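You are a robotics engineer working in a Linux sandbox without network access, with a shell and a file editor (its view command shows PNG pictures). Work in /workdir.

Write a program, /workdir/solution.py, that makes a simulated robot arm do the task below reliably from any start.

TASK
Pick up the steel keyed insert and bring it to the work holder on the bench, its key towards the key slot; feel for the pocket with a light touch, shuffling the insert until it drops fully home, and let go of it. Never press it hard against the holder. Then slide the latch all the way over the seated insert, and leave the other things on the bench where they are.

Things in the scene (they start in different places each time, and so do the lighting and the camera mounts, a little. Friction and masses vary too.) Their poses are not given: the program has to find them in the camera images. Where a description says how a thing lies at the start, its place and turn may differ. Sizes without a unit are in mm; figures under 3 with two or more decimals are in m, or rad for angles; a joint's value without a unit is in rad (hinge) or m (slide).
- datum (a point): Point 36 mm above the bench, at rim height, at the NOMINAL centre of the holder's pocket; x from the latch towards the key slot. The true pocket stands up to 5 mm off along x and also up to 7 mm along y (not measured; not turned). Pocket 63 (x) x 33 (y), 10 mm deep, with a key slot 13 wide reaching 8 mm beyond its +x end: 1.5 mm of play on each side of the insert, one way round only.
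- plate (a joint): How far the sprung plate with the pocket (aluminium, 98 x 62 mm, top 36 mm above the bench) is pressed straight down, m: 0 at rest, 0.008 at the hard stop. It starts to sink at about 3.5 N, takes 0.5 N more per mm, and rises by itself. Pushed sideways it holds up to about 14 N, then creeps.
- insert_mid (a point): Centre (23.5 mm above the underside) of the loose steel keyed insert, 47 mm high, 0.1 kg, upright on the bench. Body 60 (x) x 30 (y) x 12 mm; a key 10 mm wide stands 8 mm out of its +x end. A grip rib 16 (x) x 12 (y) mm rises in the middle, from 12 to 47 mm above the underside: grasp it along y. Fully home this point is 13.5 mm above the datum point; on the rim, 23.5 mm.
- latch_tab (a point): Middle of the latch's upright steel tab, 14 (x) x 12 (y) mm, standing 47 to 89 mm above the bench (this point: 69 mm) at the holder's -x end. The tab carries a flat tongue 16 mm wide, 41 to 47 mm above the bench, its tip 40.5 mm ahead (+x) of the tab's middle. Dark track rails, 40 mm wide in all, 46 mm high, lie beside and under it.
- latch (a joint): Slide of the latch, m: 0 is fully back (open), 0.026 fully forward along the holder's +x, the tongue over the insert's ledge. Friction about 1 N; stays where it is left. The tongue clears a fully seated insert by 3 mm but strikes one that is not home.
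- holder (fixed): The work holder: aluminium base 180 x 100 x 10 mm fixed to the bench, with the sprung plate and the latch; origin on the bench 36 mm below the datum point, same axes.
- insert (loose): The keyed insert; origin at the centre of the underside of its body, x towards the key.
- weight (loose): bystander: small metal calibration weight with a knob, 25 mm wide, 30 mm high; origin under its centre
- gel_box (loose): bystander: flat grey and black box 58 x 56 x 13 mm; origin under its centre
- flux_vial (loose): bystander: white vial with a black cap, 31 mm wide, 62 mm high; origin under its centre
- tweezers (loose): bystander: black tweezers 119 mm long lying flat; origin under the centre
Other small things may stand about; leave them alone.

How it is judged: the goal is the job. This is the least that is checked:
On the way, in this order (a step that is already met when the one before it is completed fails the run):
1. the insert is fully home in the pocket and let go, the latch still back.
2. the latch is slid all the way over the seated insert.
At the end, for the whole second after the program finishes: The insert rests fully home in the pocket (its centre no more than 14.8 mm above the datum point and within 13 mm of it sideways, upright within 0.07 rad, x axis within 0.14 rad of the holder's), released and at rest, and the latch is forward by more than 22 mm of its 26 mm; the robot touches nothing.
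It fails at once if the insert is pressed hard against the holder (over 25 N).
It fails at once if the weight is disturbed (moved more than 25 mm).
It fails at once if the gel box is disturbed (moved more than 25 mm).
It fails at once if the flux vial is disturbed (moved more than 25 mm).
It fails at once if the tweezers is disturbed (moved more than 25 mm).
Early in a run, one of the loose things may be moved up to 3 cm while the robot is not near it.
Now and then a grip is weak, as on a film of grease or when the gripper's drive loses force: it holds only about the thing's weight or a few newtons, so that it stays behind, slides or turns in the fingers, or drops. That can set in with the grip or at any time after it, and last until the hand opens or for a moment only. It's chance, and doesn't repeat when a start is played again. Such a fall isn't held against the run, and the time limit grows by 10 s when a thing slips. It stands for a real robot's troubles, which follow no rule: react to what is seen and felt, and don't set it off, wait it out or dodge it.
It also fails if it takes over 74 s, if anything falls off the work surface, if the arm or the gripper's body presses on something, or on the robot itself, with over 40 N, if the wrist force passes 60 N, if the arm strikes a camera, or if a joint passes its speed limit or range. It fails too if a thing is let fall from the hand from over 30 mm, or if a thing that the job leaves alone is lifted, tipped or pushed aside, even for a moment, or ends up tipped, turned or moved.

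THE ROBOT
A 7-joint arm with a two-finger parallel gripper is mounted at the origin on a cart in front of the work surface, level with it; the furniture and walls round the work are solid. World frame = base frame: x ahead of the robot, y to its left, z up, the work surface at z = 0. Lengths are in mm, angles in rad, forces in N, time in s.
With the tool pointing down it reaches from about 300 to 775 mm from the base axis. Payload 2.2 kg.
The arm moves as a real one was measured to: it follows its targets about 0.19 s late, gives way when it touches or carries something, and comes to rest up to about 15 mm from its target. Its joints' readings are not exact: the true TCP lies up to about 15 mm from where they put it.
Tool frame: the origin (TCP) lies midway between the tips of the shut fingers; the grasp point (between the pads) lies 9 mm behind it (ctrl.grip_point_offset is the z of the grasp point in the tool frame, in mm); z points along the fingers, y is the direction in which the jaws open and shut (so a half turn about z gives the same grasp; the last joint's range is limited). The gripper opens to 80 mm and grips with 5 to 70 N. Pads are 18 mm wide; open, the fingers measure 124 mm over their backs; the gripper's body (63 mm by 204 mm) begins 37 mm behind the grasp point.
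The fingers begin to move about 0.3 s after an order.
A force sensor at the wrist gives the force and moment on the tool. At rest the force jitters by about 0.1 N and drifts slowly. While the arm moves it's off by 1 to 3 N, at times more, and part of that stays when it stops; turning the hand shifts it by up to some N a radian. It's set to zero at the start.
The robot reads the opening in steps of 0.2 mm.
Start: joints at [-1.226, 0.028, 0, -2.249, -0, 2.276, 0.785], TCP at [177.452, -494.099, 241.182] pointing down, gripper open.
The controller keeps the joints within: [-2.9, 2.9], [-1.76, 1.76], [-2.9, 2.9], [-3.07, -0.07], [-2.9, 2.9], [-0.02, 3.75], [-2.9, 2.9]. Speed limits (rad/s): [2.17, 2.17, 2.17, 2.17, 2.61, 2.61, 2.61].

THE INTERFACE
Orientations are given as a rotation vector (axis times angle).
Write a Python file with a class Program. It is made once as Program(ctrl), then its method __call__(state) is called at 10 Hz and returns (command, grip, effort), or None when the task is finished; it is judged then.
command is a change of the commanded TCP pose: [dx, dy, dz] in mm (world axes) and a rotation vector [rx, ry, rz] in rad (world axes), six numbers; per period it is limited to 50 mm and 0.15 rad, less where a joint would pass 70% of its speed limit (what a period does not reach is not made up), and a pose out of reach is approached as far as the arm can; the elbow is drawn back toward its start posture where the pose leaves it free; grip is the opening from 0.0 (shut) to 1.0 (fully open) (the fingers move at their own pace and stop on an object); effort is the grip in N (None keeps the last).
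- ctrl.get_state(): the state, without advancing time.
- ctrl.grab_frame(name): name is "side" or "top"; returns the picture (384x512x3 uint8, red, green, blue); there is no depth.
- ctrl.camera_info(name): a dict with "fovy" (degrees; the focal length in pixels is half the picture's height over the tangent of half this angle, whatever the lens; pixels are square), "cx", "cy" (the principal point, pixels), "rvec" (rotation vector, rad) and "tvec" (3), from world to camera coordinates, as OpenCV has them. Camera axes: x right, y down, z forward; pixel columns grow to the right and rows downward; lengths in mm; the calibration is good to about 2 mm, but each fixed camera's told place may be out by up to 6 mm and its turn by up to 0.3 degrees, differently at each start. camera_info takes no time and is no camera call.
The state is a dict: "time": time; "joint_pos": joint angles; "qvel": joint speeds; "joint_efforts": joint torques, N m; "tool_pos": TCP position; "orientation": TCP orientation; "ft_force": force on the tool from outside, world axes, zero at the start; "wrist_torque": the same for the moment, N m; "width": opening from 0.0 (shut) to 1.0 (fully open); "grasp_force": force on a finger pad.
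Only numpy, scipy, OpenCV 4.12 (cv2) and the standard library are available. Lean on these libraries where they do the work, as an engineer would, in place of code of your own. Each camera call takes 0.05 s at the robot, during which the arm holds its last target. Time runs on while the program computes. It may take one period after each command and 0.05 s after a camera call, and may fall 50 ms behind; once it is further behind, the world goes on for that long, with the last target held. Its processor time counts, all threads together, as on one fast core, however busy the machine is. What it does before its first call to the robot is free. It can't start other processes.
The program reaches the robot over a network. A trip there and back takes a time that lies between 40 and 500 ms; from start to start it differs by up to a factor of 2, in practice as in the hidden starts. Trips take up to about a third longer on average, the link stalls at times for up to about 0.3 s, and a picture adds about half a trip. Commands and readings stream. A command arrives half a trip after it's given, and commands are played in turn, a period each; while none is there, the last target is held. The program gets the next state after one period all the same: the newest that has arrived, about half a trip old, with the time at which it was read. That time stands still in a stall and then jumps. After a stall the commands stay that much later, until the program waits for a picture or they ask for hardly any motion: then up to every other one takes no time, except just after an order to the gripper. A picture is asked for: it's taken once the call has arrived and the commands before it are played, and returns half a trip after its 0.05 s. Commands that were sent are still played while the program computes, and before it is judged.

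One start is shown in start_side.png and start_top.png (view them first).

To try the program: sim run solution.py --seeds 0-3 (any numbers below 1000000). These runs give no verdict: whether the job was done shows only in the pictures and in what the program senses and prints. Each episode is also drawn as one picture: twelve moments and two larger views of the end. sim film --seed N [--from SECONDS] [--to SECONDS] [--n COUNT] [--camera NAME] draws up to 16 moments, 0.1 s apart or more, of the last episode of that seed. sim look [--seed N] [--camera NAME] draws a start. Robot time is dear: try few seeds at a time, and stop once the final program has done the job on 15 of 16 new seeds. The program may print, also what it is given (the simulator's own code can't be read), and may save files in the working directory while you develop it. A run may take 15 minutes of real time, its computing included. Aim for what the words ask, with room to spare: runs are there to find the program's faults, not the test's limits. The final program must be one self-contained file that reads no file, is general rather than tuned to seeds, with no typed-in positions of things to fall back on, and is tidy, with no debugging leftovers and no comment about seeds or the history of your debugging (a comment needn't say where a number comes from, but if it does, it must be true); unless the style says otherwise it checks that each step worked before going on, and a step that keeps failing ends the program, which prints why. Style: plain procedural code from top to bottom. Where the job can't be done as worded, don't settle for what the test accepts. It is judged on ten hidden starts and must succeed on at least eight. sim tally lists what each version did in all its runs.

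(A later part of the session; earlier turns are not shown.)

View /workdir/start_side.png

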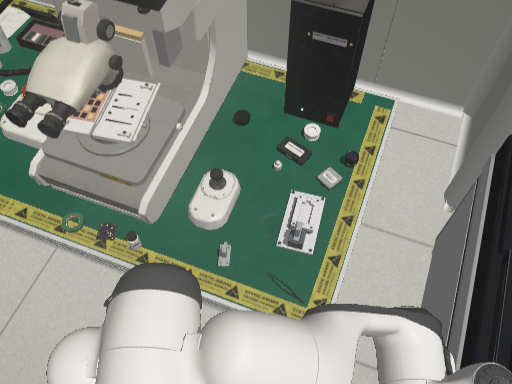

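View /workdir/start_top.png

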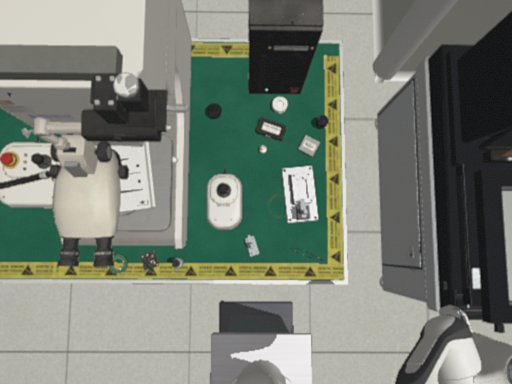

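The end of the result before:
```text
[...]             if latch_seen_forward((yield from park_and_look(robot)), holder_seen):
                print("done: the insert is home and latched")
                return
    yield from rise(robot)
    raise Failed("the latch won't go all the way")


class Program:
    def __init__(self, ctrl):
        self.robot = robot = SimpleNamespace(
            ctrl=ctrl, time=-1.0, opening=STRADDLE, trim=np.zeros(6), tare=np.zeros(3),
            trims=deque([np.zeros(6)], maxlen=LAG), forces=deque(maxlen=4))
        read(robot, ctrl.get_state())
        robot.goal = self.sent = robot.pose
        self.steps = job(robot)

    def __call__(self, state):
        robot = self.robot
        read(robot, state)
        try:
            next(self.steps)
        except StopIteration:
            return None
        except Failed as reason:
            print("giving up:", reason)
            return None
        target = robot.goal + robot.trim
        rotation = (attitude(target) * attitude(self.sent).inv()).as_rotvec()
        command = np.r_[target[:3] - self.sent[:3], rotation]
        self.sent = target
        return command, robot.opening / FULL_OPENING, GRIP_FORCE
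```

```bash
cd /workdir; sim run solution.py --seeds 200-203; sim run solution.py --seeds 204-207
```

```text
seed 200: ran (39.18 s)
  peaks (forces smoothed over 0.04 s; joint_speed as a share of its limit): {'wrist_N': 9.04, 'joint_speed': 0.3}
  printed:
    the insert's body stands 2.3 mm above the rim
    the tab was pushed about 28 mm
    done: the insert is home and latched
seed 201: ran (49.97 s)
  peaks (forces smoothed over 0.04 s; joint_speed as a share of its limit): {'wrist_N': 10.6, 'joint_speed': 0.32}
  printed:
    the insert slipped out of the fingers on the way
    the insert's body stands 2.1 mm above the rim
    the tab was pushed about 28 mm
    done: the insert is home and latched
seed 202: ran (40.12 s)
  peaks (forces smoothed over 0.04 s; joint_speed as a share of its limit): {'wrist_N': 10.84, 'joint_speed': 0.31}
  printed:
    the insert's body stands 1.9 mm above the rim
    the tab was pushed about 25 mm
    done: the insert is home and latched
seed 203: ran (41.65 s)
  peaks (forces smoothed over 0.04 s; joint_speed as a share of its limit): {'wrist_N': 9.75, 'joint_speed': 0.3}
  printed:
    the insert's body stands 2.3 mm above the rim
    the tab was pushed about 29 mm
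    done: the insert is home and latched
seed 200 drawn, picture: /workdir/pics/film_40_200.png
seed 201 drawn, picture: /workdir/pics/film_40_201.png
seed 202 drawn, picture: /workdir/pics/film_40_202.png
seed 203 drawn, picture: /workdir/pics/film_40_203.png
4 run
seed 204: ran (40.07 s, 0.05 s of it while the program computed)
  peaks (forces smoothed over 0.04 s; joint_speed as a share of its limit): {'wrist_N': 9.24, 'joint_speed': 0.28}
  printed:
    the insert's body stands 2.0 mm above the rim
    the tab was pushed about 28 mm
    done: the insert is home and latched
seed 205: ran (39.65 s, 0.06 s of it while the program computed)
  peaks (forces smoothed over 0.04 s; joint_speed as a share of its limit): {'wrist_N': 9.83, 'joint_speed': 0.32}
  printed:
    the insert's body stands 1.9 mm above the rim
    the tab was pushed about 28 mm
    done: the insert is home and latched
seed 206: ran (40.13 s, 0.05 s of it while the program computed)
  peaks (forces smoothed over 0.04 s; joint_speed as a share of its limit): {'wrist_N': 9.88, 'joint_speed': 0.28}
  printed:
    the insert's body stands 2.2 mm above the rim
    the tab was pushed about 29 mm
    done: the insert is home and latched
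seed 207: ran (38.74 s)
  peaks (forces smoothed over 0.04 s; joint_speed as a share of its limit): {'wrist_N': 9.55, 'joint_speed': 0.29}
  printed:
    the insert's body stands 2.0 mm above the rim
    the tab was pushed about 27 mm
    done: the insert is home and latched
seed 204 drawn, picture: /workdir/pics/film_44_204.png
seed 205 drawn, picture: /workdir/pics/film_44_205.png
seed 206 drawn, picture: /workdir/pics/film_44_206.png
seed 207 drawn, picture: /workdir/pics/film_44_207.png
4 run
```

```bash
cd /workdir; sim run solution.py --seeds 208-211; sim run solution.py --seeds 212-215; sim tally | tail -4; python3 - <<'E'
import cv2,glob,numpy as np
L=[]
for s in range(200,216):
    im=cv2.imread(glob.glob(f'/workdir/pics/film_*_{s}.png')[0]); c=im[675+190:675+330,600+290:600+420]
    c=cv2.resize(c,None,fx=3.3,fy=3.3,interpolation=cv2.INTER_CUBIC); cv2.putText(c,str(s),(5,25),0,.8,(0,0,255),2); L.append(c)
cv2.imwrite('/workdir/pics/ends.png',np.vstack([np.hstack(L[k:k+4]) for k in range(0,16,4)]))
E
```

View /workdir/pics/ends.png

```text
seed 208: ran (39.68 s)
  peaks (forces smoothed over 0.04 s; joint_speed as a share of its limit): {'wrist_N': 9.48, 'joint_speed': 0.32}
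  printed:
    the insert's body stands 2.2 mm above the rim
    the tab was pushed about 28 mm
    done: the insert is home and latched
seed 209: ran (41.36 s)
  peaks (forces smoothed over 0.04 s; joint_speed as a share of its limit): {'wrist_N': 11.8, 'joint_speed': 0.27}
  printed:
    the insert's body stands 2.5 mm above the rim
    the tab was pushed about 28 mm
    done: the insert is home and latched
seed 210: ran (42.29 s)
  peaks (forces smoothed over 0.04 s; joint_speed as a share of its limit): {'wrist_N': 12.09, 'joint_speed': 0.37}
  printed:
    the fingertips did not land on the insert's body
    the fingertips did not land on the insert's body
    the fingertips did not land on the insert's body
    the fingertips did not land on the insert's body
    the fingertips did not land on the insert's body
    the fingertips did not land on the insert's body
    the fingertips did not land on the insert's body
    the fingertips did not land on the insert's body
    giving up: can't get the insert home
seed 211: ran (39.9 s)
  peaks (forces smoothed over 0.04 s; joint_speed as a share of its limit): {'wrist_N': 14.08, 'joint_speed': 0.26}
  printed:
    the insert's body stands 2.3 mm above the rim
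    the tab was pushed about 29 mm
    done: the insert is home and latched
seed 208 drawn, picture: /workdir/pics/film_48_208.png
seed 209 drawn, picture: /workdir/pics/film_48_209.png
seed 210 drawn, picture: /workdir/pics/film_48_210.png
seed 211 drawn, picture: /workdir/pics/film_48_211.png
4 run
seed 212: ran (41.38 s)
  peaks (forces smoothed over 0.04 s; joint_speed as a share of its limit): {'wrist_N': 10.32, 'joint_speed': 0.28}
  printed:
    the insert's body stands 1.9 mm above the rim
    the tab was pushed about 27 mm
    done: the insert is home and latched
seed 213: ran (40.54 s, 0.05 s of it while the program computed)
  peaks (forces smoothed over 0.04 s; joint_speed as a share of its limit): {'wrist_N': 10.5, 'joint_speed': 0.31}
  printed:
    the insert's body stands 2.2 mm above the rim
    the tab was pushed about 27 mm
    done: the insert is home and latched
seed 214: ran (40.02 s, 0.05 s of it while the program computed)
  peaks (forces smoothed over 0.04 s; joint_speed as a share of its limit): {'wrist_N': 11.5, 'joint_speed': 0.27}
  printed:
    the insert's body stands 1.8 mm above the rim
    the tab was pushed about 29 mm
    done: the insert is home and latched
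seed 215: ran (50.14 s)
  peaks (forces smoothed over 0.04 s; joint_speed as a share of its limit): {'wrist_N': 10.26, 'joint_speed': 0.33}
  printed:
    the insert slipped out of the fingers on the way
    the insert's body stands 2.0 mm above the rim
    the tab was pushed about 28 mm
    done: the insert is home and latched
seed 212 drawn, picture: /workdir/pics/film_52_212.png
seed 213 drawn, picture: /workdir/pics/film_52_213.png
seed 214 drawn, picture: /workdir/pics/film_52_214.png
seed 215 drawn, picture: /workdir/pics/film_52_215.png
4 run
version 14, dev/f_half.py: 2 runs, on seeds 1-2; peak wrist force 10 N, highest fall 2 mm, largest shift of a thing to be left alone 0 mm
version 15, dev/f_half.py: 1 runs, on seeds 2; peak wrist force 10 N, highest fall 2 mm, largest shift of a thing to be left alone 0 mm
version 16, dev/f_plate.py: 1 runs, on seeds 4; peak wrist force 10 N, highest fall 10 mm, largest shift of a thing to be left alone 0 mm
version 17, solution.py as it stands: 16 runs, on seeds 200-215; peak wrist force 14 N, highest fall 0 mm, largest shift of a thing to be left alone 0 mm
```

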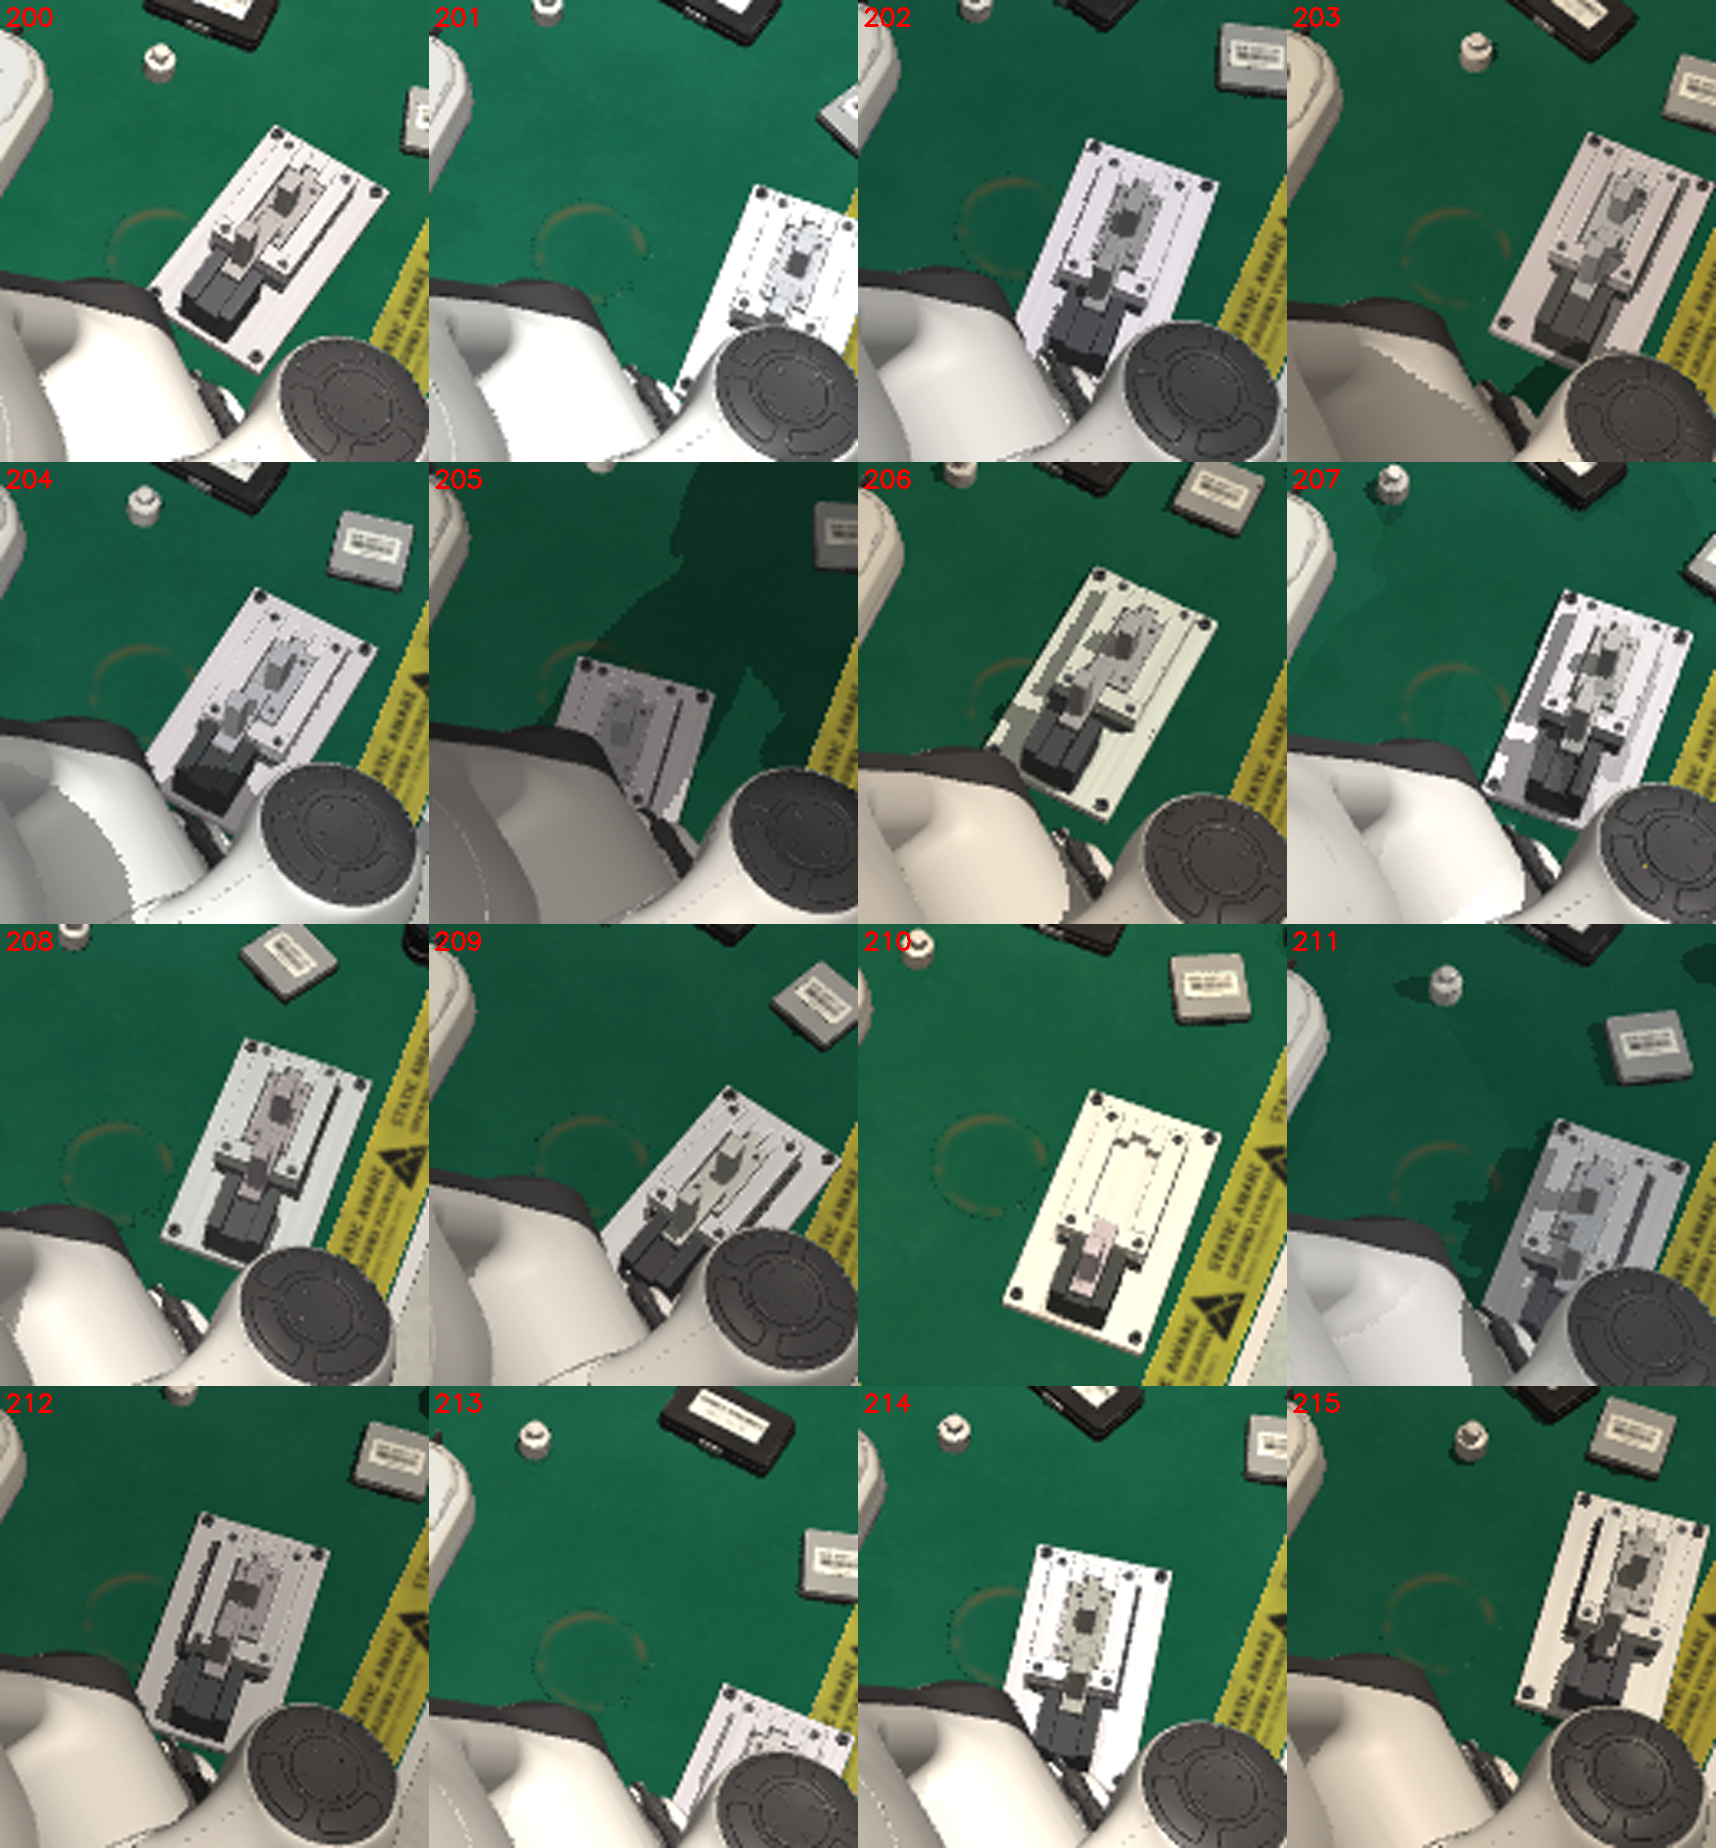

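```bash
cd /workdir; sim film --seed 210 --from 2.5 --to 10 --n 12 --camera top
```

View /workdir/pics/film_48_210.png

```text
picture: /workdir/pics/part_0_210.png
```

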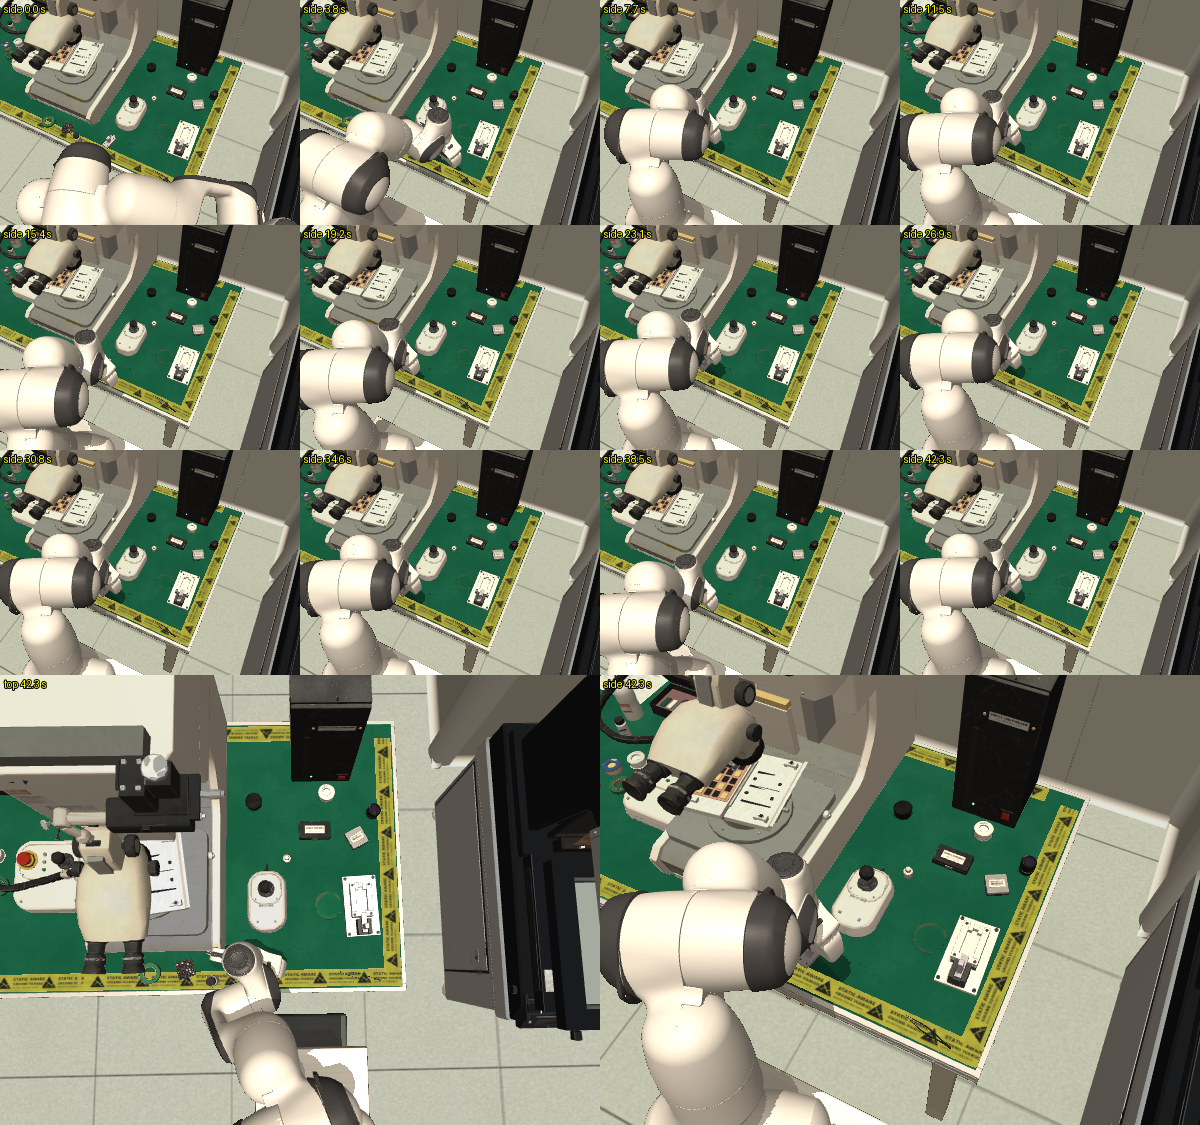

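```bash
cd /workdir; python3 - <<'E'
import cv2,glob,numpy as np
L=[]
for s,(x,y) in ((210,(175,225)),(201,(300,170)),(205,(290,170)),(213,(300,180))):
    im=cv2.imread(glob.glob(f'/workdir/pics/film_*_{s}.png')[0]); c=im[675+y:675+y+125,x:x+115]
    c=cv2.resize(c,None,fx=4,fy=4,interpolation=cv2.INTER_CUBIC); cv2.putText(c,str(s),(5,25),0,.8,(0,0,255),2); L.append(c)
cv2.imwrite('/workdir/pics/ends2.png',np.hstack(L))
E
```

View /workdir/pics/ends2.png

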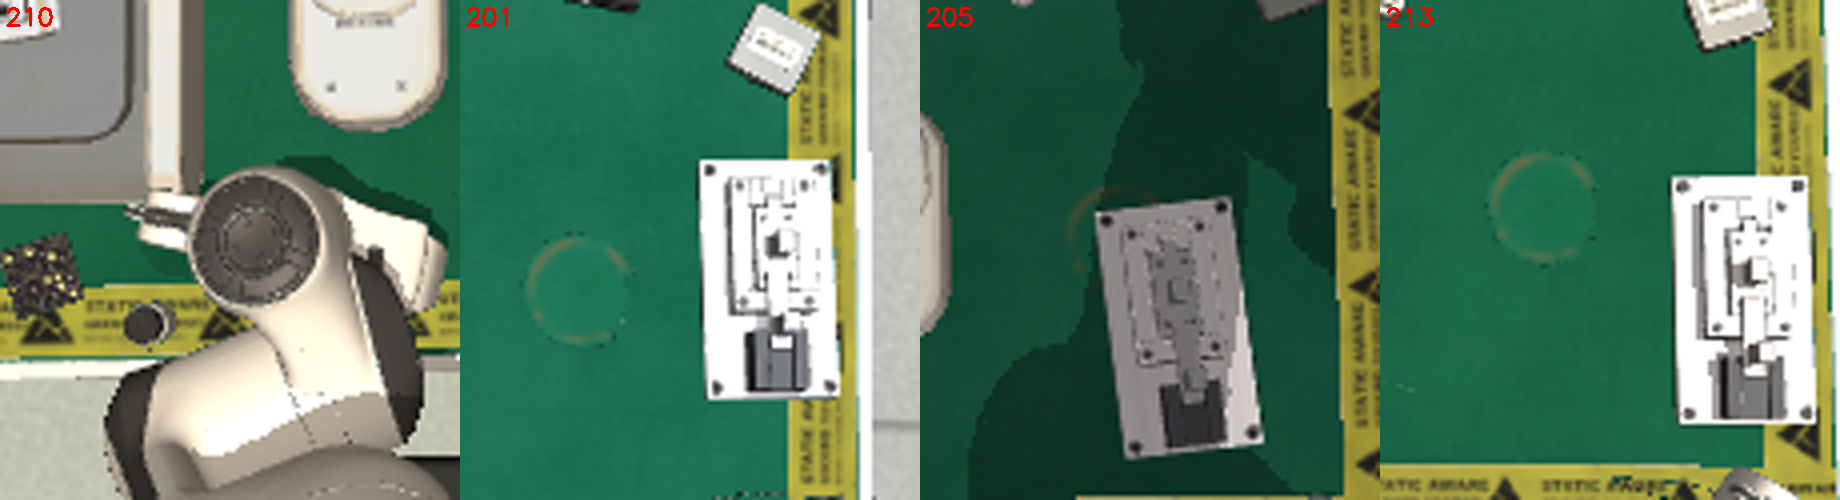

